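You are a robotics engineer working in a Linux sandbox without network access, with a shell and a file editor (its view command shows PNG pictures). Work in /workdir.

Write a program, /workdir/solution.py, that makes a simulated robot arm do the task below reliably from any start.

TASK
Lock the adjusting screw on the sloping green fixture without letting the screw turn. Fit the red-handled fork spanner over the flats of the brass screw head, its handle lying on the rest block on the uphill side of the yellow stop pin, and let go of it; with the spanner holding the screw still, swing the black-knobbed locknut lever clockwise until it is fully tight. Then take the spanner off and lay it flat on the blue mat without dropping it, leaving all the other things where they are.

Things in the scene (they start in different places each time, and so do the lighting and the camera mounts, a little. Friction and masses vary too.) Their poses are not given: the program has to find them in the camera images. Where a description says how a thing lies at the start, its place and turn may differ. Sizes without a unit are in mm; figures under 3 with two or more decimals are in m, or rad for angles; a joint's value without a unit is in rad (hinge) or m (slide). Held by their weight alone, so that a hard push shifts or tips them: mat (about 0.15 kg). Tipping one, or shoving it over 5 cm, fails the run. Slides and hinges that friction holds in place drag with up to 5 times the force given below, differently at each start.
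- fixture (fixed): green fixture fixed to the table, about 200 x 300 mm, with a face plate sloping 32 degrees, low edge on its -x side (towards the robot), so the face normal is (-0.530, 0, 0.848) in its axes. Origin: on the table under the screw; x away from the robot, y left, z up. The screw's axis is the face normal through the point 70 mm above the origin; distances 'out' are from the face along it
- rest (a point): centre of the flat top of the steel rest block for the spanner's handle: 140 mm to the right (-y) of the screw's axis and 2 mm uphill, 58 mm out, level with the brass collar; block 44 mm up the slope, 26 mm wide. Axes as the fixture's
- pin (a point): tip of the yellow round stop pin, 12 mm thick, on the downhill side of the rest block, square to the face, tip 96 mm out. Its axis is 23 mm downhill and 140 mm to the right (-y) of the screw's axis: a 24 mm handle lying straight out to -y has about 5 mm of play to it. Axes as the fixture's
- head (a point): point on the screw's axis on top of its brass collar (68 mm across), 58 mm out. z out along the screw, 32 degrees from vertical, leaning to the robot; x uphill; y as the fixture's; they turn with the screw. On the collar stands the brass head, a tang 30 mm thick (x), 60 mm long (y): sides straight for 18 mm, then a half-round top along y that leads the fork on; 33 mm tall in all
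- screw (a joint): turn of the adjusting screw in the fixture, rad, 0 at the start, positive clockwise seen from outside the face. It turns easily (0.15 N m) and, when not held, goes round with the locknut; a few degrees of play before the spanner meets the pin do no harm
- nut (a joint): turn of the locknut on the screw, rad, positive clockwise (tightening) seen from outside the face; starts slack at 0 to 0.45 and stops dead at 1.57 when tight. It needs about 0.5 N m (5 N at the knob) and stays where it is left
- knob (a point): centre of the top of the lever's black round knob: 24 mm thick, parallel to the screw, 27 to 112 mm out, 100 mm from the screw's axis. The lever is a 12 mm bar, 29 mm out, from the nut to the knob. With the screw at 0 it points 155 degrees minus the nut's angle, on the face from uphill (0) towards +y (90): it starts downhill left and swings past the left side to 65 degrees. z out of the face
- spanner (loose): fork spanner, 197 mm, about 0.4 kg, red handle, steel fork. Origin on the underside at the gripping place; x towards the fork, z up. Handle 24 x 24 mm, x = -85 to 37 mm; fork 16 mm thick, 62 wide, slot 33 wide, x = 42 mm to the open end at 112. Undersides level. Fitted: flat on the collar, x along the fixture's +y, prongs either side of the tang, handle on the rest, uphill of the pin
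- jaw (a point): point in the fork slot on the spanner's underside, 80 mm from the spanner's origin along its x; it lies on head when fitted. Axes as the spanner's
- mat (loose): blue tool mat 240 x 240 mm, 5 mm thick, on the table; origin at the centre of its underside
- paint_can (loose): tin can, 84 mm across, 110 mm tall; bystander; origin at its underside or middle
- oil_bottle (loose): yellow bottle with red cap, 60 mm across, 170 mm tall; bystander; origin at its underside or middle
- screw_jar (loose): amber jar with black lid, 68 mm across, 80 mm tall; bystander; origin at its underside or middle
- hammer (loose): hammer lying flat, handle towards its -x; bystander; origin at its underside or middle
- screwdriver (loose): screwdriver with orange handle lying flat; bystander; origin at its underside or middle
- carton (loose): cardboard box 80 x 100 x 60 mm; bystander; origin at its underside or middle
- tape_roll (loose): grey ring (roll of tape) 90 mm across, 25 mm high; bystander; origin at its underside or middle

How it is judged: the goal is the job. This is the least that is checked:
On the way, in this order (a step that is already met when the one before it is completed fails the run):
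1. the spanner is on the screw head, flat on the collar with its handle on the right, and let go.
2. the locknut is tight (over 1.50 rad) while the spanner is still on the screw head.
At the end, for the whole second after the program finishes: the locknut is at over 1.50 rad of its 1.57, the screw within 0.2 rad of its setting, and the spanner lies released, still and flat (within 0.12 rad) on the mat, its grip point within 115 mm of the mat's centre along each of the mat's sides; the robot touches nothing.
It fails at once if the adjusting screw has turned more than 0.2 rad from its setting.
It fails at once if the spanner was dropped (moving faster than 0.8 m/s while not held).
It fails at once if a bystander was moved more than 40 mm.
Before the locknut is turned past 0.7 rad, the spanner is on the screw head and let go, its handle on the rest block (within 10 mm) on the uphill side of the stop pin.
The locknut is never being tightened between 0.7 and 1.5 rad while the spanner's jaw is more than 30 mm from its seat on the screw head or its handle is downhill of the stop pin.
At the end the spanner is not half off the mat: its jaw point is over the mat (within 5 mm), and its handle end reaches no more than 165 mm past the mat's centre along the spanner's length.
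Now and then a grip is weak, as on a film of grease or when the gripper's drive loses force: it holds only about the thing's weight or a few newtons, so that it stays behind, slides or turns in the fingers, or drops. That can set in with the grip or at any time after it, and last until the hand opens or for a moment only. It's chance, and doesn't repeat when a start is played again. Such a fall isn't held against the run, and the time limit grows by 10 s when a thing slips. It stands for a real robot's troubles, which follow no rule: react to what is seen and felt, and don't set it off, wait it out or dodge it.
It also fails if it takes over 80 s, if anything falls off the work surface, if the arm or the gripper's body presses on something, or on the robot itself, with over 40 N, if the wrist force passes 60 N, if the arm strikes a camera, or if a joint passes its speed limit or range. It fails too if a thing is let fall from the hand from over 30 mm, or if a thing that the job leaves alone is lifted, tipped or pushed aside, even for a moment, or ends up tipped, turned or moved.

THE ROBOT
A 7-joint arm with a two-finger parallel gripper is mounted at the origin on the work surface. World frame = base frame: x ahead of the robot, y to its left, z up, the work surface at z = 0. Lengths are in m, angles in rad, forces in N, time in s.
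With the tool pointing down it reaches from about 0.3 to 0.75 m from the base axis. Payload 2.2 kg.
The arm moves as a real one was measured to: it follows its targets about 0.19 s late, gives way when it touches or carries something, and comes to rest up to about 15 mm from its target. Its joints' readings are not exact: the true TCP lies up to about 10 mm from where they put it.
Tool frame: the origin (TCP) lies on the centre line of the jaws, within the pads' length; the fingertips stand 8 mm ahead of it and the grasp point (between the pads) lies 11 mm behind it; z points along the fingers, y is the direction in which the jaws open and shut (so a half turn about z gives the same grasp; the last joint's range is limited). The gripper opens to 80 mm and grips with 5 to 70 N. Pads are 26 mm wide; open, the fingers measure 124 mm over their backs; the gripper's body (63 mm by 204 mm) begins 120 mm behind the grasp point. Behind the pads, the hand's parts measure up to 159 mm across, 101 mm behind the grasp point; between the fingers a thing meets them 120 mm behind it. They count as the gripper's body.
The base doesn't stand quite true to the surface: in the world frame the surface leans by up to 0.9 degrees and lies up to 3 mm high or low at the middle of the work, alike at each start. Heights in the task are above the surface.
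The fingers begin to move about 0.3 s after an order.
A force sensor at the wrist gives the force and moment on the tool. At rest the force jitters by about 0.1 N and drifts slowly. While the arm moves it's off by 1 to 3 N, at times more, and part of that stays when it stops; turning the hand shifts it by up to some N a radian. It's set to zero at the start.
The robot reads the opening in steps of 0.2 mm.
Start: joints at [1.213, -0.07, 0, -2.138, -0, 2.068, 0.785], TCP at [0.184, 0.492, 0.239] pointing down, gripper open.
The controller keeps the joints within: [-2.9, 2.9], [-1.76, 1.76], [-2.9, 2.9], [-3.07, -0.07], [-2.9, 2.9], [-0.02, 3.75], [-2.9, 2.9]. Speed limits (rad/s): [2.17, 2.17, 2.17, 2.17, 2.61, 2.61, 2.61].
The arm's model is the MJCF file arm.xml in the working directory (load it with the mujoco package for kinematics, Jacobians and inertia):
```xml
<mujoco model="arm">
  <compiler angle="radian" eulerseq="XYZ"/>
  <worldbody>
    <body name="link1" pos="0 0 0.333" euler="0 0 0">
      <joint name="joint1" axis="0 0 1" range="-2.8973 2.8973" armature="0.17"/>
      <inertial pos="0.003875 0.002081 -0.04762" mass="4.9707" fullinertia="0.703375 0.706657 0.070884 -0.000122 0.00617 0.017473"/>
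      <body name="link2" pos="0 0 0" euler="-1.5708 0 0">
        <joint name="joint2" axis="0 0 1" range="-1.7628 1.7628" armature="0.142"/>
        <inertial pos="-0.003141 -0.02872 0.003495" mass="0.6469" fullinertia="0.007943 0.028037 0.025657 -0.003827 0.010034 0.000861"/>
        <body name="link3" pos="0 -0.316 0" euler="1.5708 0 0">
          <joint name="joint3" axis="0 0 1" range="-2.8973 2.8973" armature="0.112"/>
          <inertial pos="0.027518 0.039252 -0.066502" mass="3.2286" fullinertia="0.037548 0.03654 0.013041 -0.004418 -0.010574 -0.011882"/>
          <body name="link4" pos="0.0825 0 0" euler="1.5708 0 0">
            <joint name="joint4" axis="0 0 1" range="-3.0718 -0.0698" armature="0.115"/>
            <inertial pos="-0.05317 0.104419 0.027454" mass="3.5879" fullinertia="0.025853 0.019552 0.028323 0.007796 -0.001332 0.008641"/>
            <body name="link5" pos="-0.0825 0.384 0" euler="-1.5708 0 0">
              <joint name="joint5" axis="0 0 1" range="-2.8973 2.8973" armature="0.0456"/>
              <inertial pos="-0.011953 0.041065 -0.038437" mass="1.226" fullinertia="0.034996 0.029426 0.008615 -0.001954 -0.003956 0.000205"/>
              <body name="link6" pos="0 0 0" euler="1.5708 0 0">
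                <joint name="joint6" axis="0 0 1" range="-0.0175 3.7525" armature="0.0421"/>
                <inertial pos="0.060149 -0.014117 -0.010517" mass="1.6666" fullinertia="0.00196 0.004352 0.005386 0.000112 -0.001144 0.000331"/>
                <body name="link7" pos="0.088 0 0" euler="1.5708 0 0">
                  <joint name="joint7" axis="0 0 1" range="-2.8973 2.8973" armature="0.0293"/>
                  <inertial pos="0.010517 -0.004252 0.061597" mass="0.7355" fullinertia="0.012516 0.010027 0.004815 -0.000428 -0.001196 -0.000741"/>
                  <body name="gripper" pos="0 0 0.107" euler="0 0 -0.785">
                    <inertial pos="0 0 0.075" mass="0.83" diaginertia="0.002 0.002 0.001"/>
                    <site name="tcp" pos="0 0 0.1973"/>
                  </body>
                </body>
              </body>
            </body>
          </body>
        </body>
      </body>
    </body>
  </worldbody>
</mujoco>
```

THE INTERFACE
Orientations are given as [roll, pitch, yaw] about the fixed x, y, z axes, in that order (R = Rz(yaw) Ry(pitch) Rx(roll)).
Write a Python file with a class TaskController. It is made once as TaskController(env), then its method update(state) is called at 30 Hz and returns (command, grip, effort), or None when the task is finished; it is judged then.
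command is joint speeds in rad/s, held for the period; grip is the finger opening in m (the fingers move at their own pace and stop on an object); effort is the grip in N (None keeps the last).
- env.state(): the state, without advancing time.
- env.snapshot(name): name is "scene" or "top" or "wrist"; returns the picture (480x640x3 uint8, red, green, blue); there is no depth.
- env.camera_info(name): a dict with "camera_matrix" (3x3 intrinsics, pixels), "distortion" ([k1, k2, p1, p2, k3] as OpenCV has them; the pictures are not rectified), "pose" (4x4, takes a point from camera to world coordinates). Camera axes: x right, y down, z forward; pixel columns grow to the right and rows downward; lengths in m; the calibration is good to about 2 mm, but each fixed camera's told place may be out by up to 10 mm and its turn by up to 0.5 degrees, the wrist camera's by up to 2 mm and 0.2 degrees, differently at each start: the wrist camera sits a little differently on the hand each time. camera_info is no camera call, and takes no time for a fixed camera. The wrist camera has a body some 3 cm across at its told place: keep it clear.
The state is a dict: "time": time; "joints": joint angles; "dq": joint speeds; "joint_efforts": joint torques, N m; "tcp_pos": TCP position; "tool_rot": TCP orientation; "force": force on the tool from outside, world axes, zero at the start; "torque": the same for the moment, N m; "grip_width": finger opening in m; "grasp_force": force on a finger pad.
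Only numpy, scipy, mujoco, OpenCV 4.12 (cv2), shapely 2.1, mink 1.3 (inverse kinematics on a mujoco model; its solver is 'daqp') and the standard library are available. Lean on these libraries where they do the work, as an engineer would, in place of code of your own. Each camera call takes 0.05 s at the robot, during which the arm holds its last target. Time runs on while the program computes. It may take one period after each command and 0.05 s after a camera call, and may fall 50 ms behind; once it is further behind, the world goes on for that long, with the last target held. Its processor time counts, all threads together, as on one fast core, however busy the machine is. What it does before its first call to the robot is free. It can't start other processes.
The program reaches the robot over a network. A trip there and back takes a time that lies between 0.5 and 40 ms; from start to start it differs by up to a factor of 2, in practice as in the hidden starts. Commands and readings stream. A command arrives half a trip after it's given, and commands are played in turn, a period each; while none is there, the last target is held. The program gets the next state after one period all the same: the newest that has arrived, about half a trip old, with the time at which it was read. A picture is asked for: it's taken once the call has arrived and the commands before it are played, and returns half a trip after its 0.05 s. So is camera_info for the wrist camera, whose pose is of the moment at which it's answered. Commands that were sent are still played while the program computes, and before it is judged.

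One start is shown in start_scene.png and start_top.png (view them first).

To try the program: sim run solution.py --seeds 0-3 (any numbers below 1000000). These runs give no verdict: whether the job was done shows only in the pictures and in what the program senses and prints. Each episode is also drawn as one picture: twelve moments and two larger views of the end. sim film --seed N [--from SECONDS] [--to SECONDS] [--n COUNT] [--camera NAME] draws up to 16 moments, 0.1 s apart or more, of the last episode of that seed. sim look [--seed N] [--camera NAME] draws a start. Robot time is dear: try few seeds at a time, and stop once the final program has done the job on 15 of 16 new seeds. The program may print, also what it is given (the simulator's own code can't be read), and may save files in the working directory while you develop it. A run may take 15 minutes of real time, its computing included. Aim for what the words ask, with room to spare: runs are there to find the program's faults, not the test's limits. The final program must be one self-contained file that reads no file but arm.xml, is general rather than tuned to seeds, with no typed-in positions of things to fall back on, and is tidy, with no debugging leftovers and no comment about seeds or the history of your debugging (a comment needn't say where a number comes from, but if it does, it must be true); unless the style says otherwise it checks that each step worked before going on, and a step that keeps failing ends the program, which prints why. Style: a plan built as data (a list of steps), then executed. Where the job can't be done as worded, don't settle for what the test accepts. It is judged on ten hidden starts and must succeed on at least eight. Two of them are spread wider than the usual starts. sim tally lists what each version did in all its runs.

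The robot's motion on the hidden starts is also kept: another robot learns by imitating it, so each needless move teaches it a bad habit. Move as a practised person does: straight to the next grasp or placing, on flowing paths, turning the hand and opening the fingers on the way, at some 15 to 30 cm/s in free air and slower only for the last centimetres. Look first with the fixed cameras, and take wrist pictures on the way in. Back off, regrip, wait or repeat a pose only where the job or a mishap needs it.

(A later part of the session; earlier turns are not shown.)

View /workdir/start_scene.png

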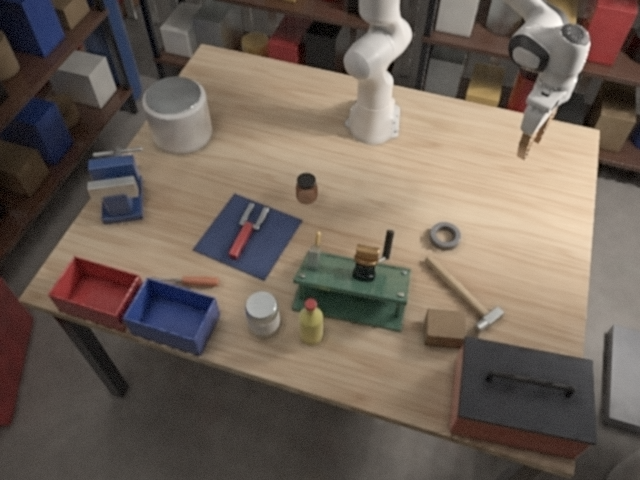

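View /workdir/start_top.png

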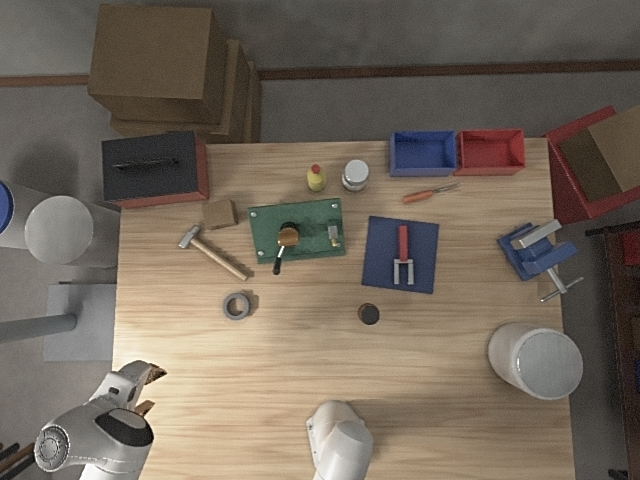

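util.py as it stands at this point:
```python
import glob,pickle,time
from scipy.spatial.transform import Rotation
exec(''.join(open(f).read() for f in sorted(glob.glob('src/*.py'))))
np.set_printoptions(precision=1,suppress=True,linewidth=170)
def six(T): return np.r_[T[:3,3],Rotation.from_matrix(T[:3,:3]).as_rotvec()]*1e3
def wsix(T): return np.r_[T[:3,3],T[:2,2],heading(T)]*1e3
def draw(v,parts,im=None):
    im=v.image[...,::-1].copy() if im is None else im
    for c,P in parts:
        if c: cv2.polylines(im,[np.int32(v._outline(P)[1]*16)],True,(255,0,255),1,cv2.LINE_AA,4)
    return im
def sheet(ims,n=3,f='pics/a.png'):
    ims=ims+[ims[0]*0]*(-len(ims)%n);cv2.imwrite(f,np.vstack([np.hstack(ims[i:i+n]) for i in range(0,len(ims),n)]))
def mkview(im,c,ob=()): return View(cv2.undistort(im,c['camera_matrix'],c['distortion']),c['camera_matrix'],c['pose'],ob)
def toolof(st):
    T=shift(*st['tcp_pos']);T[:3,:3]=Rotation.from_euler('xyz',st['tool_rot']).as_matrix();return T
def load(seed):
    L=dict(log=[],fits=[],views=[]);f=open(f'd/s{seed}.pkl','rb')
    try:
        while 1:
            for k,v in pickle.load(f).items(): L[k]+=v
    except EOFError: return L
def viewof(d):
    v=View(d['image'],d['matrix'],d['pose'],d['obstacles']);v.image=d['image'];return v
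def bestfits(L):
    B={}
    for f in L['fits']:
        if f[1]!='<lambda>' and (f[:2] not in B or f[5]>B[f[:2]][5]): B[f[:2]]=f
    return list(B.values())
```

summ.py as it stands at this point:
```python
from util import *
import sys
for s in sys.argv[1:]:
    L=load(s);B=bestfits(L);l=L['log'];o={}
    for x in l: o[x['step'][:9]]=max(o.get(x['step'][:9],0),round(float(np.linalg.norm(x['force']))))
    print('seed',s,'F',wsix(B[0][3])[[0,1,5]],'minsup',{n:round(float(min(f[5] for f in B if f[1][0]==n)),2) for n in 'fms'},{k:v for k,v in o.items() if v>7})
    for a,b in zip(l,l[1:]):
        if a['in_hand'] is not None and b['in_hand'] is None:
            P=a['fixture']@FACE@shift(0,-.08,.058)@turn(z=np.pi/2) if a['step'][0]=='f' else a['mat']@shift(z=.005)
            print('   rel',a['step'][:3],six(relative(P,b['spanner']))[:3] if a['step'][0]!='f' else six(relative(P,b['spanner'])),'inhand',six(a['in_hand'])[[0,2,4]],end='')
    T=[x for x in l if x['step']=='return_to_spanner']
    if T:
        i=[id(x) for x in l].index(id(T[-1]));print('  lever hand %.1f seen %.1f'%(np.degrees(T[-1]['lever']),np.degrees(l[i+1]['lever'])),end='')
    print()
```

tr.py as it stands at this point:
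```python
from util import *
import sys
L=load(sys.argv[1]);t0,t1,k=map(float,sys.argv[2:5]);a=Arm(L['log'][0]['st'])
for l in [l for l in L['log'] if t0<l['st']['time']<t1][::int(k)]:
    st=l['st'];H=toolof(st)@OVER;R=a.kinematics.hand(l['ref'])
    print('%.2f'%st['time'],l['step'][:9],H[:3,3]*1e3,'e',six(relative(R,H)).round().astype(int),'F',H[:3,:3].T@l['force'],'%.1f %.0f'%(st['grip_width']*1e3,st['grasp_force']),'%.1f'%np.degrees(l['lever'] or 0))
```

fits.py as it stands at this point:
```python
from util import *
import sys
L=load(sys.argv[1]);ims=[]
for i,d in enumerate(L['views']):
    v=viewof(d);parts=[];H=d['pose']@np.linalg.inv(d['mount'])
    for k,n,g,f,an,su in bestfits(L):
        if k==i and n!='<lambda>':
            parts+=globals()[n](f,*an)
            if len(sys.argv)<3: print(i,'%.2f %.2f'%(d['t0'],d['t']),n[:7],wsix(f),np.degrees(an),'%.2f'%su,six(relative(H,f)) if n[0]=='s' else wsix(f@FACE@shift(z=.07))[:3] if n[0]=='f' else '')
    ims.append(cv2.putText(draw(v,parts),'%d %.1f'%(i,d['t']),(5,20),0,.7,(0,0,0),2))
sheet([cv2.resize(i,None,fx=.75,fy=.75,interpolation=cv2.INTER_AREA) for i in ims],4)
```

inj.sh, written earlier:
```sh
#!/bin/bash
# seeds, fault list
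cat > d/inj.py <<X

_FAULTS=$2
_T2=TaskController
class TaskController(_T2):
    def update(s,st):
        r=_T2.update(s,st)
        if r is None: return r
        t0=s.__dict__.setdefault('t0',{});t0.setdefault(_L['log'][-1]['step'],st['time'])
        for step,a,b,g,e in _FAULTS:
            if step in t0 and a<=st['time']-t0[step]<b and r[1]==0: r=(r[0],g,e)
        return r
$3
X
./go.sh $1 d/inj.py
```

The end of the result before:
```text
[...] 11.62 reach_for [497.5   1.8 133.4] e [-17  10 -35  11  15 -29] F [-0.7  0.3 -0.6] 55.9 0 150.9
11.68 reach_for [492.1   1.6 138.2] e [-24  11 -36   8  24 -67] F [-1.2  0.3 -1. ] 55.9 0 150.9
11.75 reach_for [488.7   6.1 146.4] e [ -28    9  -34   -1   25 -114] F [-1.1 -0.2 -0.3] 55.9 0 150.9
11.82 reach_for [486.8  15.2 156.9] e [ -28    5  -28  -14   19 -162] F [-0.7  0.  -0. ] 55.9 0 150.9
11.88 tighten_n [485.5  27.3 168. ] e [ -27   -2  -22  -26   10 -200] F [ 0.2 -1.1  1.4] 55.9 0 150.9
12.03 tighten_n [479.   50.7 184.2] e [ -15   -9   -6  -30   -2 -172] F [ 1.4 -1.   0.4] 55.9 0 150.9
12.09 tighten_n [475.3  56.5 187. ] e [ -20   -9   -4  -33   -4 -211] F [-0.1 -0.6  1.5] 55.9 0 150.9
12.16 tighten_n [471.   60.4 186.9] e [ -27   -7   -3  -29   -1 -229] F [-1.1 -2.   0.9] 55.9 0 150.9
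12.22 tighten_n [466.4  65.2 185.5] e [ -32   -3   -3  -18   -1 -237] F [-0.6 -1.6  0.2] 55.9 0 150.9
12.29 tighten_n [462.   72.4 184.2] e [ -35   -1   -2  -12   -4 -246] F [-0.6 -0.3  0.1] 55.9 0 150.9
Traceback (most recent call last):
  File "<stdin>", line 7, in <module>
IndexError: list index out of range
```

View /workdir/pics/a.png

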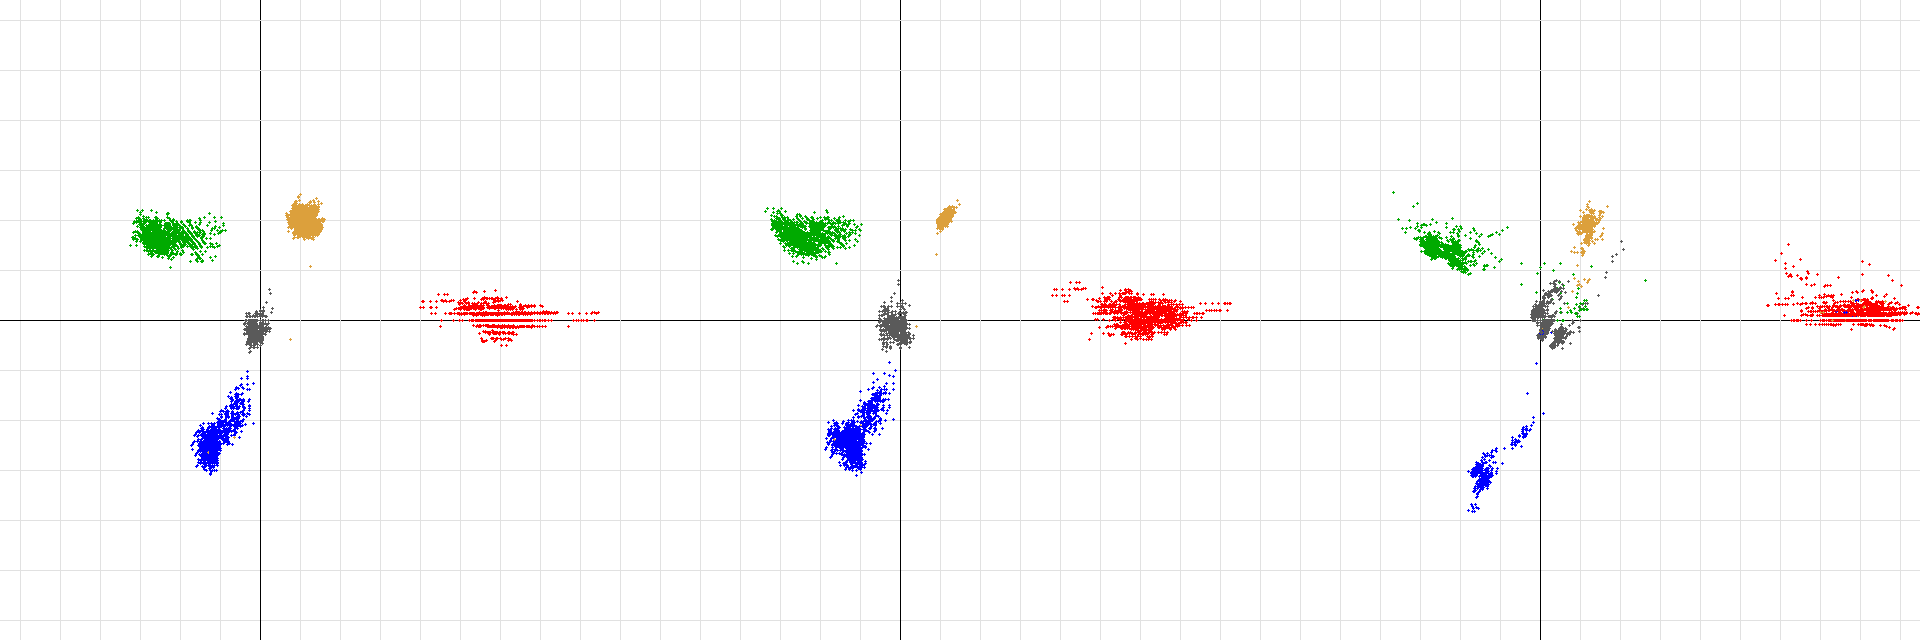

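```bash
cd /workdir && cat > screw.py <<'E'
from util import *
import sys
ims=[]
for s in sys.argv[1:]:
    L=load(s);l=L['log']
    def at(t): return min(l,key=lambda x:abs(x['st']['time']-t))
    V=[(d,at(d['t']+.04)) for d in L['views'] if d['held']]
    for dd,xx,g in ((*V[1],0),(*V[-2],-.1)):
        v=viewof(dd);hid=spanner_model(v.pose@np.linalg.inv(dd['mount'])@xx['in_hand'])
        f=v.fit(fixture_model,xx['fixture'],SEEN_BEFORE+(.1,.3),WIDE_REACHES,[xx['lever'],g],hid)
        print(s,'lever %.1f screw %.3f sup %.2f'%(np.degrees(f.angles[0]),f.angles[1],f.support),end=' | ')
    print()
    ims.append(draw(v,fixture_model(f.frame,*f.angles)))
sheet(ims)
E
python screw.py 144 101 159 148 9 10
```

```text
144 lever 150.7 screw -0.008 sup 0.95 | 144 lever 55.2 screw -0.005 sup 0.77 | 
101 lever 142.9 screw 0.007 sup 0.86 | 101 lever 55.9 screw -0.096 sup 0.90 | 
159 lever 147.1 screw 0.002 sup 0.89 | 159 lever 56.7 screw -0.105 sup 0.92 | 
148 lever 124.0 screw -0.012 sup 0.95 | 148 lever 55.8 screw -0.063 sup 0.77 | 
9 lever 155.0 screw -0.009 sup 0.96 | 9 lever 59.9 screw -0.105 sup 0.66 | 
10 lever 140.5 screw 0.008 sup 0.93 | 10 lever 59.0 screw -0.101 sup 0.99 |
```

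View /workdir/pics/a.png

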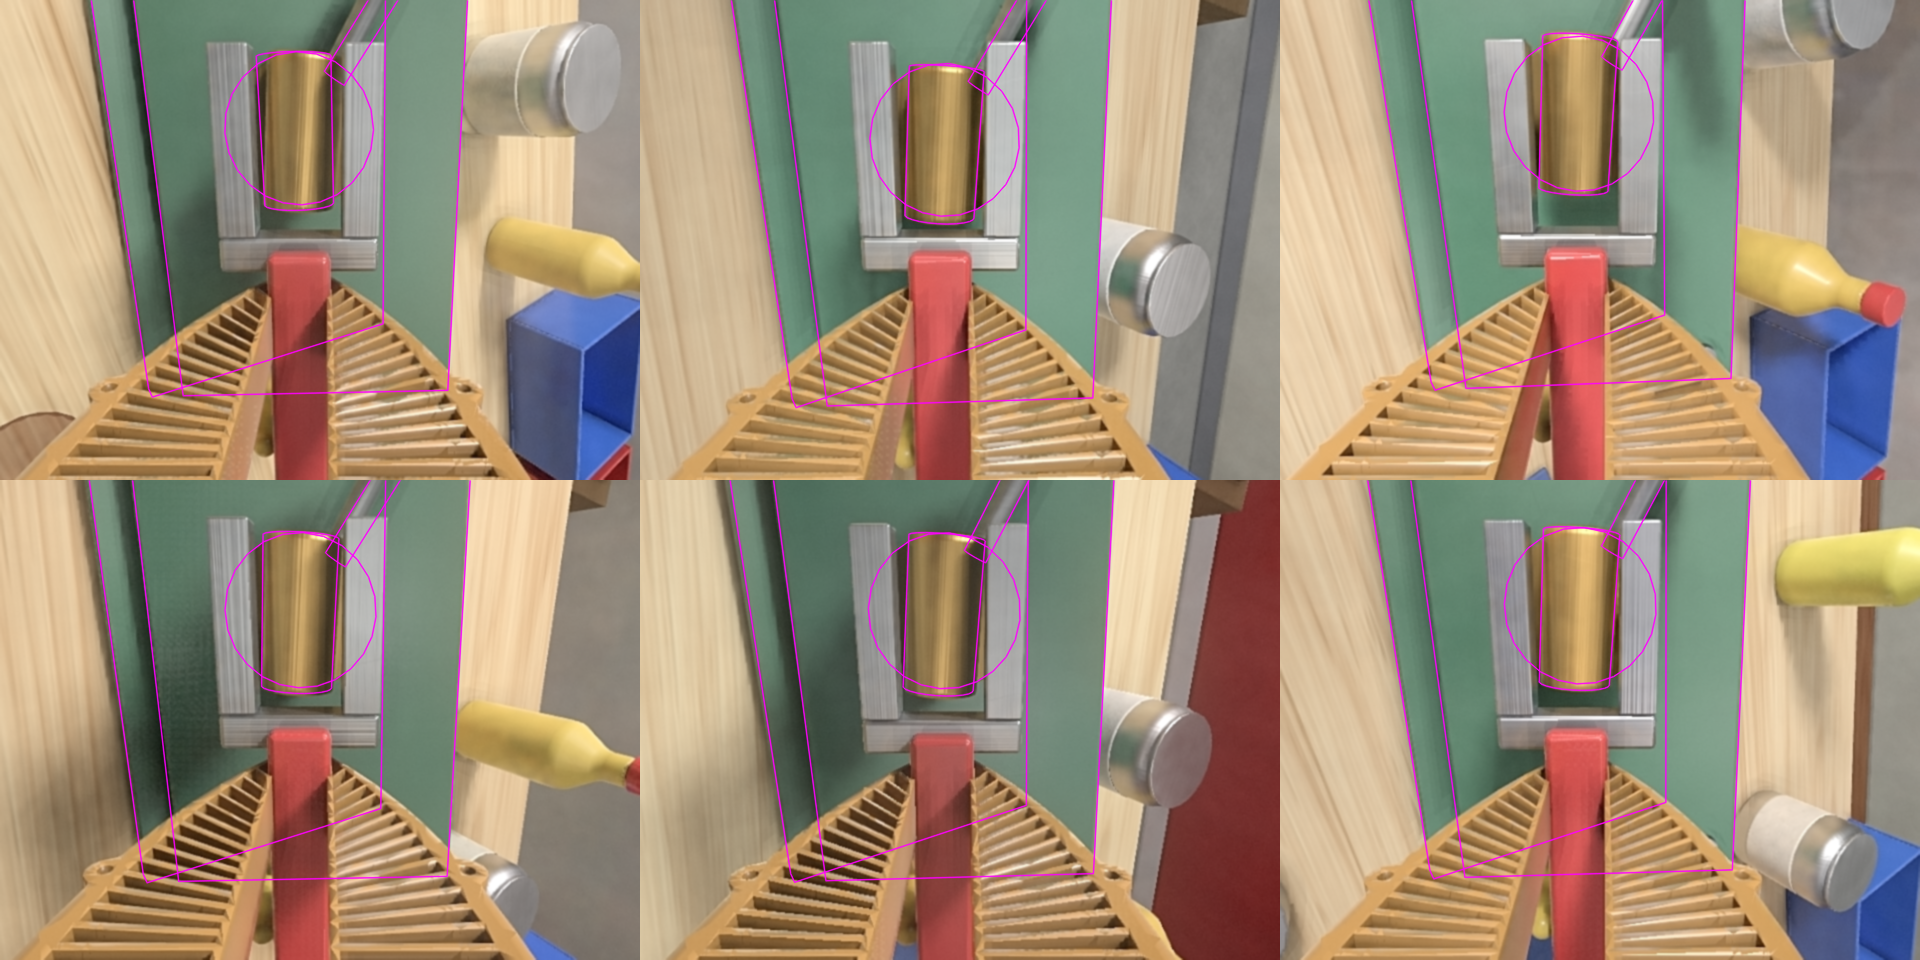

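```bash
cd /workdir && ./inj.sh 151 "[('tighten_nut',0,2.6,0,5),('lay_on_mat',0.2,2.0,0,5)]"; python summ.py 151; grep drawn last.log; ./inj.sh 156 "[('lift_spanner',0,2.2,0,5)]"; python summ.py 156; grep drawn last.log
```

```text
seed 151: ran (27.22 s, 0.07 s of it while the program computed)
  : {'wrist_N': 17.58, 'joint_speed': 0.71}
    The locknut is tight and the spanner lies on the mat.
1 run
seed 151 F [500.7 151.4  78.6] minsup {'f': 0.78, 'm': 0.96, 's': 0.7} {'lift_span': 10, 'fit_spann': 18, 'tighten_n': 19}
   rel fit [-0.4 -0.2 -3.7 -0.8  2.2  1.6] inhand [ -6.4 -15.9   3.5]   rel lay [  1.3 -14.8  -1.4] inhand [ -7.4 -12.2 -18.1]  lever hand 57.2 seen 59.7
seed 151 drawn, picture: /workdir/pics/film_29_151.png
seed 156: ran (27.9 s, 0.23 s of it while the program computed)
  : {'wrist_N': 14.49, 'joint_speed': 0.48}
    The locknut is tight and the spanner lies on the mat.
1 run
seed 156 F [ 615.7  118.5 -165.9] minsup {'f': 0.91, 'm': 0.97, 's': 0.67} {'lift_span': 8, 'tighten_n': 15}
   rel fit [-0.8  0.7 -2.  -1.1 -0.5  0.3] inhand [ -6.8 -13.9   9. ]   rel lay [ -1.  -15.1  -1.6] inhand [ -6.7 -13.3  -9.4]  lever hand 56.5 seen 59.9
seed 156 drawn, picture: /workdir/pics/film_30_156.png
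```

```bash
cd /workdir && python tr.py 156 4.5 8.5 5; python tr.py 151 20.5 25 6
```

```text
4.52 grasp_spa [ 356.8 -330.7   45.4] e [-5  3 11 -7 10  9] F [-0.2  0.7 -0.2] 55.9 0 152.4
4.68 grasp_spa [ 354.7 -334.9   35.6] e [-2 -2 10 -4  7 -4] F [-0.3 -0.5  0.1] 55.9 0 152.4
4.85 grasp_spa [ 353.1 -336.    27.7] e [-1 -4  6 -2  6 -7] F [ 0.1 -0.3  0.4] 55.9 0 152.4
5.02 grasp_spa [ 354.4 -333.1   22.2] e [-3 -1  0 -1  6 -5] F [-0.6  0.   0. ] 55.9 0 152.4
5.18 grasp_spa [ 355.7 -333.5   21.8] e [-2  0  0  0  2 -3] F [-0.1 -0.   0.1] 55.9 0 152.4
5.35 grasp_spa [ 356.5 -334.3   22.1] e [-1  0  0  1 -1 -3] F [-0.   0.1  0.4] 48.3 0 152.4
5.52 grasp_spa [ 356.8 -334.7   22.3] e [-1  0  0  2 -3 -2] F [-0.  -0.1  0.1] 31.9 0 152.4
5.68 lift_span [ 357.4 -335.    22.7] e [0 0 0 0 0 0] F [-0.4  0.1 -0.1] 23.7 5 152.4
5.85 lift_span [ 358.7 -336.1   23.7] e [ 1  0 -7  1 -3  0] F [-0.5 -0.  -3.4] 23.7 5 152.4
6.02 lift_span [ 361.  -337.1   27.1] e [  3   2 -21   4  -7   2] F [-0.2 -0.3 -4.7] 23.7 5 152.4
6.18 lift_span [ 362.1 -334.1   40.7] e [  2   4 -31   4  -3   8] F [-0.2  0.3 -3.9] 23.7 5 152.4
6.42 carry_to_ [ 362.8 -333.    73.7] e [  2   4 -25  11  -6   5] F [ 0.6  0.5 -3.1] 23.7 5 152.4
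6.58 carry_to_ [ 359.3 -332.5   95.1] e [  2  -1 -30   7   0 -16] F [-0.7 -0.5 -4.3] 23.7 5 152.4
6.75 carry_to_ [ 358.4 -330.6  118. ] e [  13  -22  -35    1   20 -145] F [ 0.4 -0.  -3.8] 23.7 5 152.4
6.92 carry_to_ [ 359.5 -315.1  141.6] e [  10  -48  -37   -8   60 -278] F [ 0.3 -1.7 -4. ] 23.7 5 152.4
7.08 carry_to_ [ 371.9 -278.1  163.7] e [  -4  -51  -38    5   83 -315] F [ 0.  -0.2 -4.1] 23.7 5 152.4
7.25 carry_to_ [ 387.1 -237.6  187. ] e [ -17  -48  -33   18   91 -324] F [-0.4  0.4 -4.1] 23.7 5 152.4
7.42 carry_to_ [ 401.  -200.4  208.8] e [ -30  -47  -27   31   94 -335] F [-0.7  1.  -4.4] 23.7 5 152.4
7.58 carry_to_ [ 418.3 -161.4  228.5] e [ -40  -42  -18   39   87 -343] F [-1.1  0.8 -3.7] 23.7 5 152.4
7.75 carry_to_ [ 433.7 -118.8  240.5] e [ -50  -32  -12   47   86 -347] F [ 0.4  1.2 -2.8] 23.7 5 152.4
7.92 carry_to_ [449.3 -75.8 247.9] e [ -56  -21   -4   53   83 -348] F [-1.  -0.5 -3.6] 21.6 60 152.4
8.08 carry_to_ [463.5 -32.4 250.5] e [ -60   -7    4   57   80 -344] F [-0.3  1.7 -3.1] 21.6 60 152.4
8.25 carry_to_ [476.3  11.4 247. ] e [ -49    4   12   51   64 -278] F [-0.1  1.2 -2.9] 21.6 60 152.4
20.52 lift_span [477.5  72.6 128.7] e [  1   2 -24   6  -2  -2] F [-1.7 -1.7 -6.8] 21.6 60 59.7
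20.73 lift_span [470.2  76.3 141.6] e [  5   1 -38   5  -5  -2] F [-0.2 -2.3 -5.6] 21.6 60 59.7
21.01 lay_on_ma [441.8  76.3 168. ] e [ 16  11 -19   0 -34  -8] F [ 0.1  2.8 -2.4] 23.5 4 59.7
21.21 lay_on_ma [435.7  60.1 181.5] e [ 48  16 -14 -40 -94 -16] F [ 1.4  3.5 -2.9] 23.7 5 59.7
21.41 lay_on_ma [447.9  13.2 207.4] e [  56   -4   -2 -122  -87  -26] F [ 0.7  1.  -3.4] 23.7 5 59.7
21.61 lay_on_ma [446.2 -46.6 224.2] e [  49   -6   13 -147  -28  -23] F [ 0.8  0.6 -2.5] 23.7 5 59.7
21.81 lay_on_ma [444.8 -95.9 227.7] e [  53   -5   25 -140   21  -12] F [ 1.2  0.3 -1.9] 23.7 5 59.7
22.01 lay_on_ma [ 447.6 -146.9  220. ] e [  55   -7   31 -106   62   -5] F [ 0.9  0.2 -2.7] 23.7 5 59.7
22.21 lay_on_ma [ 449.5 -199.5  201.4] e [ 54  -7  32 -60  84  -6] F [ 1.7  0.7 -2.5] 23.7 5 59.7
22.41 lay_on_ma [ 449.6 -249.9  175.7] e [ 37  -6  32 -16  66  -4] F [-0.2 -1.1 -3.8] 23.7 5 59.7
22.69 lay_on_ma [ 445.7 -296.5  138.9] e [-3 -1 26  8  5 -6] F [-0.9  0.1 -2.3] 23.7 5 59.7
22.89 lay_on_ma [ 445.2 -296.1  113.2] e [  0  -1  32   8 -12 -10] F [ 0.2 -0.8 -2.8] 21.6 60 59.7
23.09 lay_on_ma [ 441.4 -294.1   79.6] e [ 4  2 23 10 -7 -5] F [ 0.4  0.2 -3.8] 21.6 60 59.7
23.29 lay_on_ma [ 439.5 -296.4   53.7] e [ 3  4  5 13 -6 -5] F [-0.2 -0.6 -3.9] 21.6 60 59.7
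23.49 lay_on_ma [ 440.7 -297.5   45.3] e [ 2  3  8  8 -4 -5] F [-0.1 -0.5 -3.2] 21.6 60 59.7
23.69 lay_on_ma [ 443.2 -298.5   40.8] e [ 1  0 11 -1 -2 -4] F [-0.1  0.1 -2.7] 21.6 60 59.7
23.89 lay_on_ma [ 443.7 -299.2   31.9] e [ 0  0  7 -3  0 -3] F [ 0.1 -0.3 -3. ] 21.6 60 59.7
24.09 lay_on_ma [ 444.5 -299.4   27.1] e [ 0 -1  5 -5  2 -2] F [ 0.1  0.1 -3.4] 21.6 60 59.7
24.29 lay_on_ma [ 446.1 -300.2   26.1] e [-1 -2  8 -9  4 -2] F [-0.4 -0.2 -2.9] 21.6 60 59.7
24.49 lay_on_ma [ 446.4 -300.7   22.9] e [-1 -3  8 -9  3 -1] F [ 0.3 -0.5 -2. ] 21.6 60 59.7
24.69 lay_on_ma [ 446.6 -300.9   21.2] e [ 0  0  0  0 -1  1] F [ 0.1 -0.   1.5] 21.6 60 59.7
24.89 lay_on_ma [ 447.7 -301.3   21.9] e [-1 -1  0 -2  0  1] F [-0.3 -0.2 -1.5] 21.6 60 59.7
```

```bash
cd /workdir && ./inj.sh 103 "[('lay_on_mat',0.9,1.5,0,5)]" "SPANNER_GRIP=shift(-0.022,0,0.013)"; python summ.py 103; grep drawn last.log
```

```text
seed 103: ran (29.43 s, 0.21 s of it while the program computed)
  : {'wrist_N': 17.8, 'joint_speed': 0.63}
    The locknut is tight and the spanner lies on the mat.
1 run
seed 103 F [563.6  -3.5 124.3] minsup {'f': 0.74, 'm': 0.95, 's': 0.51} {'fit_spann': 9, 'tighten_n': 18}
   rel fit [ 0.1  0.9  1.9  1.8 -0.1  0.9] inhand [ 22.8 -14.    8.8]   rel lay [ -3.5 -10.3   8.5] inhand [ 15.8 -32.  400. ]  lever hand 56.5 seen 55.1
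seed 103 drawn, picture: /workdir/pics/film_31_103.png
```

```bash
cd /workdir && python tr.py 103 23 30 5; sim film --seed 103 --from 23.5 --to 29.4 --n 12 --camera wrist; python - <<'E'
from util import *
L=load('103')
for f in bestfits(L): print(f[0],round(L['views'][f[0]]['t'],1),f[1],wsix(f[3]),np.degrees(f[4]),round(f[5],2))
for a,b in zip(L['log'],L['log'][1:]):
    if b['in_hand'] is not None and (a['in_hand'] is None or not np.allclose(a['in_hand'],b['in_hand'])): print(round(b['st']['time'],2),six(b['in_hand']))
E
```

```text
23.02 lay_on_ma [ 606.5 -373.6  148. ] e [-19  -2  10  -7  55   1] F [-0.4 -0.2  1. ] 20.6 60 55.1
23.19 lay_on_ma [ 604.7 -360.   147.1] e [-17  -2   8  -5  51   2] F [-0.6 -0.2  0.9] 20.6 60 55.1
23.36 lay_on_ma [ 602.4 -347.5  146. ] e [-16  -2   6  -3  48   2] F [-1.3  0.   0.1] 20.6 60 55.1
23.52 lay_on_ma [ 600.1 -335.1  144.9] e [-16  -1   4  -1  45   2] F [-0.9 -0.3 -1.1] 20.6 60 55.1
23.69 lay_on_ma [ 598.  -322.7  143.7] e [-15  -1   2   1  43   2] F [-0.8  0.7 -2.7] 20.6 60 55.1
23.86 lay_on_ma [ 596.1 -310.6  142.7] e [-13   0   0   3  34   2] F [-0.8  0.7 -3.4] 20.6 60 55.1
24.02 lay_on_ma [ 594.3 -300.4  143. ] e [-5  0 -3  5 11  2] F [-1.  -0.1 -3.7] 20.6 60 55.1
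24.19 lay_on_ma [ 593.4 -295.7  144.2] e [ 2  0 -4  6 -2  2] F [-0.5  0.4 -4. ] 23.0 10 55.1
24.36 lay_on_ma [ 593.2 -295.9  145. ] e [10  1 -4  4 -3  2] F [-1.3  0.5 -4. ] 23.0 10 55.1
24.52 lay_on_ma [ 591.  -298.9  142.7] e [18  3 -7  5 -6  1] F [-0.7 -0.3 -3.5] 23.0 10 55.1
24.69 lay_on_ma [ 589.8 -309.2  138.8] e [ 19   6  -8   6 -12  -2] F [ 0.4  0.  -2.4] 23.0 10 55.1
24.86 lay_on_ma [ 589.8 -323.8  138.3] e [ 17   8  -3   3 -13  -6] F [ 1.   0.2 -0.9] 23.0 10 55.1
25.02 lay_on_ma [ 590.5 -336.4  135.4] e [ 16   9   0   3 -12  -8] F [ 0.3  0.5 -0.4] 23.0 10 55.1
25.19 lay_on_ma [ 592.2 -347.2  129.7] e [15  9  0  8 -9 -6] F [ 0.4  0.6 -0.4] 23.0 10 55.1
25.36 lay_on_ma [ 594.  -357.6  123.1] e [14  8  1 11 -6 -5] F [0.3 0.3 0.7] 23.0 10 55.1
25.52 lay_on_ma [ 595.7 -366.6  116. ] e [14  8  2 12 -6 -4] F [-0.3  0.5  0.6] 23.0 10 55.1
25.69 lay_on_ma [ 597.9 -374.3  107.9] e [15  7  2 12 -8 -4] F [-0.8  0.3  0.1] 23.0 10 55.1
25.86 lay_on_ma [ 600.  -380.6   98.2] e [ 15   6   1  14 -11  -3] F [-0.4  0.5  0.1] 23.0 10 55.1
26.02 lay_on_ma [ 600.9 -386.7   87.1] e [ 14   5   0  18 -16  -8] F [ 0.   0.  -0.8] 23.0 10 55.1
26.19 lay_on_ma [ 600.3 -393.5   76.1] e [ 12   5   0  20 -22 -12] F [ 0.1 -0.1 -0.9] 23.0 10 55.1
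26.36 lay_on_ma [ 599.5 -400.    66.5] e [  9   4   2  17 -22 -14] F [ 0.4 -0.5 -2.2] 23.0 10 55.1
26.52 lay_on_ma [ 599.2 -409.    60.9] e [  5   3  10   7  -9 -15] F [-0.3  0.3 -1.6] 22.8 10 55.1
26.69 lay_on_ma [ 600.3 -414.1   56.5] e [  4   1  16  -4   0 -12] F [ 0.   0.5 -2. ] 22.8 10 55.1
26.86 lay_on_ma [ 604.2 -415.4   49.8] e [  2  -4  14 -14   8   0] F [-0.8  0.2 -1.2] 22.8 10 55.1
27.02 lay_on_ma [ 604.4 -415.7   42.2] e [  0  -4   7 -15   8   4] F [-0.8  0.  -1.8] 22.8 10 55.1
27.19 lay_on_ma [ 603.2 -414.7   38. ] e [ -1  -3   3 -11   4   2] F [-0.8 -0.2 -1.5] 22.8 10 55.1
27.36 withdraw [ 602.6 -413.9   35.8] e [-1 -3  0 -9  2  2] F [ 0.2 -0.4 -0.1] 27.5 0 55.1
27.52 withdraw [ 603.3 -412.5   35.6] e [-1 -3 -5 -7  1  4] F [ 0.4  0.3 -0.6] 43.4 0 55.1
27.69 withdraw [ 604.6 -413.4   40.5] e [ -7  -3 -20  -6   5   5] F [-0.2 -0.3 -1.8] 55.3 0 55.1
27.86 withdraw [ 606.4 -418.9   65.8] e [-11  -3 -14 -10  20   5] F [-0.1 -0.3 -0. ] 55.9 0 55.1
28.02 withdraw [ 606.7 -419.2   90.9] e [ -5  -4   5 -14  22  -4] F [0.4 0.8 1.2] 55.9 0 55.1
picture: /workdir/pics/part_0_103.png
0 0.1 fixture_model [563.6  -3.5  -0.1   0.1   0.1 124.3] [146.7] 0.78
0 0.1 mat_model [ 604.7 -348.2   -0.2    0.    -0.1   65.9] [] 0.95
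0 0.1 spanner_model [ 592.9 -356.4    5.     0.    -0.  2112.9] [] 0.98
1 4.0 mat_model [ 605.3 -379.5    7.1   -1.3   37.1   69.4] [] 0.98
1 4.0 spanner_model [ 593.5 -388.6   11.2   -1.1   37.3 2114.1] [] 1.0
2 4.9 spanner_model [ 592.9 -385.2   12.    -1.5   38.1 2117.6] [] 0.93
3 6.7 spanner_model [ 597.5 -384.7   33.6  -13.8   42.7 2126.8] [] 0.93
4 8.4 spanner_model [ 487.9 -148.   234.5 -501.3  -91.6 1742.2] [] 0.79
4 8.4 fixture_model [567.2 -33.6  -2.4 -17.4  36.6 144.7] [146.7] 0.99
5 9.2 spanner_model [ 515.1 -115.7  168.2 -535.1  -48.2 1719.1] [] 0.72
5 9.2 fixture_model [567.4 -31.4  -0.5 -16.1  36.1 146.9] [146.7] 0.96
6 11.6 spanner_model [ 543.7 -111.   121.8 -537.6  -46.4 1694.6] [] 0.9
6 11.6 fixture_model [567.5 -29.3  -1.  -15.5  33.9 150.6] [143.4] 0.93
7 18.1 spanner_model [ 544.7 -112.9  122.8 -536.6  -50.4 1686.4] [] 0.91
7 18.1 fixture_model [568.2 -31.7   0.9 -15.3  33.2 147.4] [55.1] 0.74
8 18.6 spanner_model [ 544.1 -112.5  121.6 -536.4  -49.6 1690.2] [] 0.81
9 20.6 spanner_model [ 532.7 -118.   140.8 -543.1   35.  1647.2] [] 0.77
10 21.9 spanner_model [ 583.  -375.   138.7 -153.9  987.1  565.5] [] 0.51
10 21.9 mat_model [ 604.9 -380.3    6.3   -0.6   39.5   67. ] [] 0.99
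11 28.1 spanner_model [ 601.  -398.     9.8  -20.4   53.1 1694.2] [] 0.95
6.12 [ 22.7   0.  -13.2   0.   -0.8   0. ]
6.65 [ 23.2  -0.4 -13.8   0.2   0.8   6.3]
8.38 [ 22.9  -0.4 -14.5   0.3   6.   11.4]
9.15 [ 22.8  -0.3 -14.    0.4   8.8  11. ]
19.86 [ 22.    0.  -14.3   0.   -1.7   0. ]
20.49 [ 21.5  -0.5 -16.6   0.5  76.7   4.7]
21.82 [ -25.7   -0.3  -24.9    4.9 1659.7    5.6]
24.06 [ 15.8  -0.3 -32.    0.6 400.    6.7]
```

View /workdir/pics/part_0_103.png

```bash
cd /workdir && python fits.py 103; python tr.py 103 20.4 23.1 3; sim film --seed 103 --from 21 --to 27.5 --n 12 --camera scene
```

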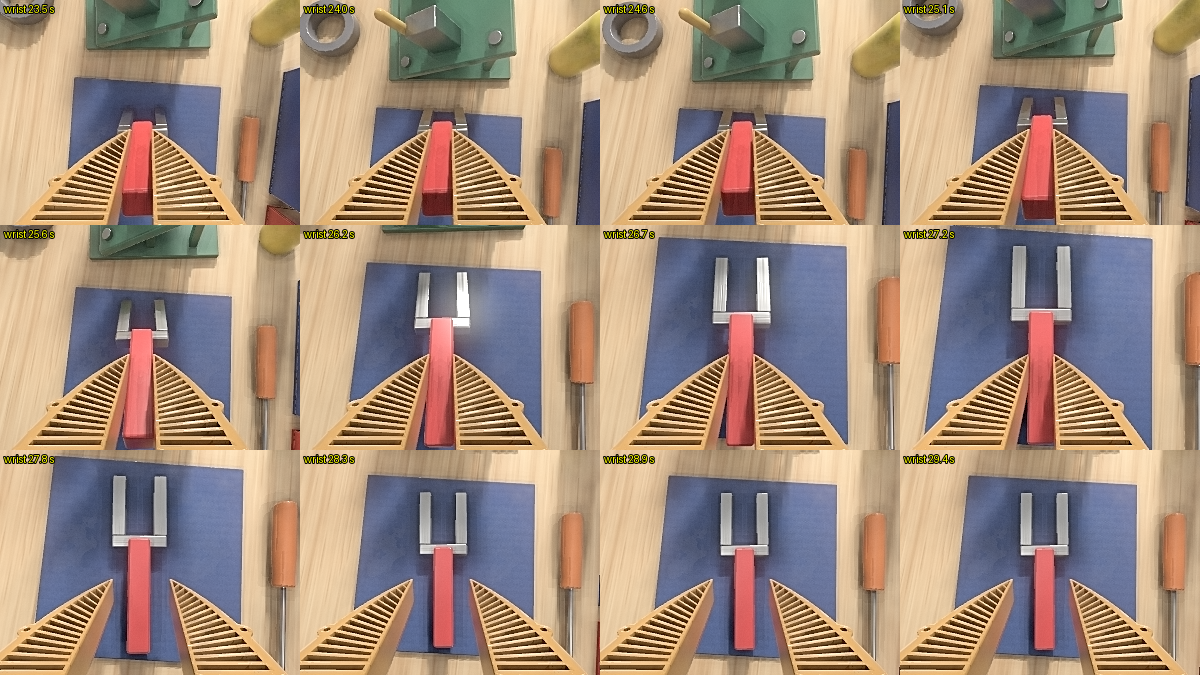

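```text
0 0.04 0.11 fixture [563.6  -3.5  -0.1   0.1   0.1 124.3] [146.7] 0.78 [526.8  -8.1 129.3]
0 0.04 0.11 mat_mod [ 604.7 -348.2   -0.2    0.    -0.1   65.9] [] 0.95 
0 0.04 0.11 spanner [ 592.9 -356.4    5.     0.    -0.  2112.9] [] 0.98 [ -232.9  -406.1 -1031.9   404.3   224.4  2095. ]
1 3.95 4.02 mat_mod [ 605.3 -379.5    7.1   -1.3   37.1   69.4] [] 0.98 
1 3.95 4.02 spanner [ 593.5 -388.6   11.2   -1.1   37.3 2114.1] [] 1.00 [ -36.2   14.9 -151.7    5.1   63.6   31.1]
2 4.82 4.88 spanner [ 592.9 -385.2   12.    -1.5   38.1 2117.6] [] 0.93 [ 25.   -3.6 -59.6   1.    4.5   7.5]
3 6.65 6.72 spanner [ 597.5 -384.7   33.6  -13.8   42.7 2126.8] [] 0.93 [ 23.2  -0.4 -13.8   0.2   0.8   6.3]
4 8.38 8.45 spanner [ 487.9 -148.   234.5 -501.3  -91.6 1742.2] [] 0.79 [ 22.9  -0.4 -14.5   0.3   6.   11.4]
4 8.38 8.45 fixture [567.2 -33.6  -2.4 -17.4  36.6 144.7] [146.7] 0.99 [528.2 -34.2 126.4]
5 9.15 9.22 spanner [ 515.1 -115.7  168.2 -535.1  -48.2 1719.1] [] 0.72 [ 22.8  -0.3 -14.    0.4   8.8  11. ]
5 9.15 9.22 fixture [567.4 -31.4  -0.5 -16.1  36.1 146.9] [146.7] 0.96 [528.6 -32.1 128.4]
6 11.55 11.62 spanner [ 543.7 -111.   121.8 -537.6  -46.4 1694.6] [] 0.90 [  17.1   -6.7  -60.    -4.1    5.5 -100.4]
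6 11.55 11.62 fixture [567.5 -29.3  -1.  -15.5  33.9 150.6] [143.4] 0.93 [528.9 -30.4 127.9]
7 18.08 18.15 spanner [ 544.7 -112.9  122.8 -536.6  -50.4 1686.4] [] 0.91 [ -25.7   20.3 -101.7   37.1   28.2   85.5]
7 18.08 18.15 fixture [568.2 -31.7   0.9 -15.3  33.2 147.4] [55.1] 0.74 [529.6 -32.9 129.8]
8 18.52 18.59 spanner [ 544.1 -112.5  121.6 -536.4  -49.6 1690.2] [] 0.81 [ 22.8   2.8 -61.9   4.4   6.5  -8.4]
9 20.49 20.56 spanner [ 532.7 -118.   140.8 -543.1   35.  1647.2] [] 0.77 [ 21.5  -0.5 -16.6   0.5  76.7   4.7]
10 21.82 21.89 spanner [ 583.  -375.   138.7 -153.9  987.1  565.5] [] 0.51 [ -25.7   -0.3  -24.9    4.9 1659.7    5.6]
10 21.82 21.89 mat_mod [ 604.9 -380.3    6.3   -0.6   39.5   67. ] [] 0.99 
11 28.06 28.12 spanner [ 601.  -398.     9.8  -20.4   53.1 1694.2] [] 0.95 [ -7.4   4.5 -86.    5.9 385.4   8.9]
20.43 lift_span [ 531.5 -139.1  145.6] e [ -3   1 -36   5   9  -2] F [-0.1  0.2 -4.7] 20.3 60 55.1
20.59 lay_on_ma [ 518.9 -139.5  165.3] e [ -2   0 -25   2   4   1] F [-0.7  1.3 -2.8] 20.3 60 55.1
20.69 lay_on_ma [ 510.6 -137.2  176.3] e [  5   4 -19  -4   6   4] F [-0.1  2.  -2. ] 20.3 60 55.1
20.79 lay_on_ma [ 504.6 -135.1  184. ] e [ 20  12 -14 -10  23   9] F [ 1.2  3.3 -2.6] 20.3 60 55.1
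20.89 lay_on_ma [ 504.2 -135.4  191.1] e [ 41  19 -14 -23  42  11] F [ 1.6  3.5 -2. ] 20.3 60 55.1
20.99 lay_on_ma [ 510.7 -140.7  200. ] e [ 60  19 -16 -47  49  11] F [ 1.8  2.6 -3.6] 20.3 60 55.1
21.09 lay_on_ma [ 521.2 -155.6  210.4] e [ 70  13 -16 -73  44   9] F [ 2.9  1.2 -2.8] 20.3 60 55.1
21.19 lay_on_ma [ 531.5 -182.9  219.3] e [ 69   9 -11 -97  37   4] F [ 1.3  1.2 -3.4] 20.3 60 55.1
21.29 lay_on_ma [ 539.1 -217.2  223.6] e [  62   10   -5 -114   28   -1] F [-0.9  1.6 -3.2] 20.3 60 55.1
21.39 lay_on_ma [ 545.7 -250.5  222.8] e [  55   13    1 -125   15   -2] F [-1.9  2.1 -1.9] 20.3 60 55.1
21.49 lay_on_ma [ 553.3 -278.7  217.5] e [  53   15    4 -132   -2    0] F [-1.4  2.  -2.3] 23.5 5 55.1
21.59 lay_on_ma [ 562.  -302.8  209.2] e [  53   16    7 -132  -23    7] F [-0.6 -0.3 -1.7] 23.5 5 55.1
21.69 lay_on_ma [ 569.6 -324.1  196.6] e [  55   18    8 -125  -49   14] F [-0.8  0.1 -2.3] 23.5 5 55.1
21.79 lay_on_ma [ 574.4 -344.   177.8] e [  54   22    5 -103  -73   20] F [-0.8 -0.2 -3.3] 23.5 5 55.1
22.09 lay_on_ma [ 606.5 -392.5  150.1] e [ 13   0  -4 -24 -33  11] F [-0.4  1.  -0.6] 20.8 61 55.1
22.19 lay_on_ma [ 611.5 -398.3  150. ] e [ 10  -4   7 -25 -21  13] F [ 0.4 -1.1  0.4] 20.6 60 55.1
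22.29 lay_on_ma [ 612.  -403.6  149.5] e [  0  -3  12 -10   7   5] F [1.8 0.5 2. ] 20.6 60 55.1
22.39 lay_on_ma [ 612.1 -405.3  149.8] e [-8 -3 13 -7 31  3] F [ 0.4 -0.1 -0.6] 20.6 60 55.1
22.49 lay_on_ma [ 612.  -405.   149.7] e [-14  -3  13  -7  50   3] F [-0.3  0.3  0.7] 20.6 60 55.1
22.59 lay_on_ma [ 612.2 -402.8  149.6] e [-19  -4  13  -9  61   0] F [-0.8 -0.8  0.6] 20.6 60 55.1
22.69 lay_on_ma [ 611.1 -398.2  149.4] e [-21  -3  13 -10  63  -4] F [-0.8 -0.3  0.1] 20.6 60 55.1
22.79 lay_on_ma [ 609.2 -391.8  149.1] e [-21  -3  12  -9  60  -2] F [-1.4 -0.1  0.4] 20.6 60 55.1
22.89 lay_on_ma [ 607.9 -384.4  148.7] e [-20  -2  11  -9  58   0] F [-1.   0.1  1.4] 20.6 60 55.1
22.99 lay_on_ma [ 606.9 -376.4  148.2] e [-19  -2  10  -7  56   0] F [-0.6 -0.2  1.5] 20.6 60 55.1
23.09 lay_on_ma [ 605.8 -368.   147.6] e [-18  -2   9  -6  53   1] F [-0.5 -0.1  0.8] 20.6 60 55.1
picture: /workdir/pics/part_1_103.png
```

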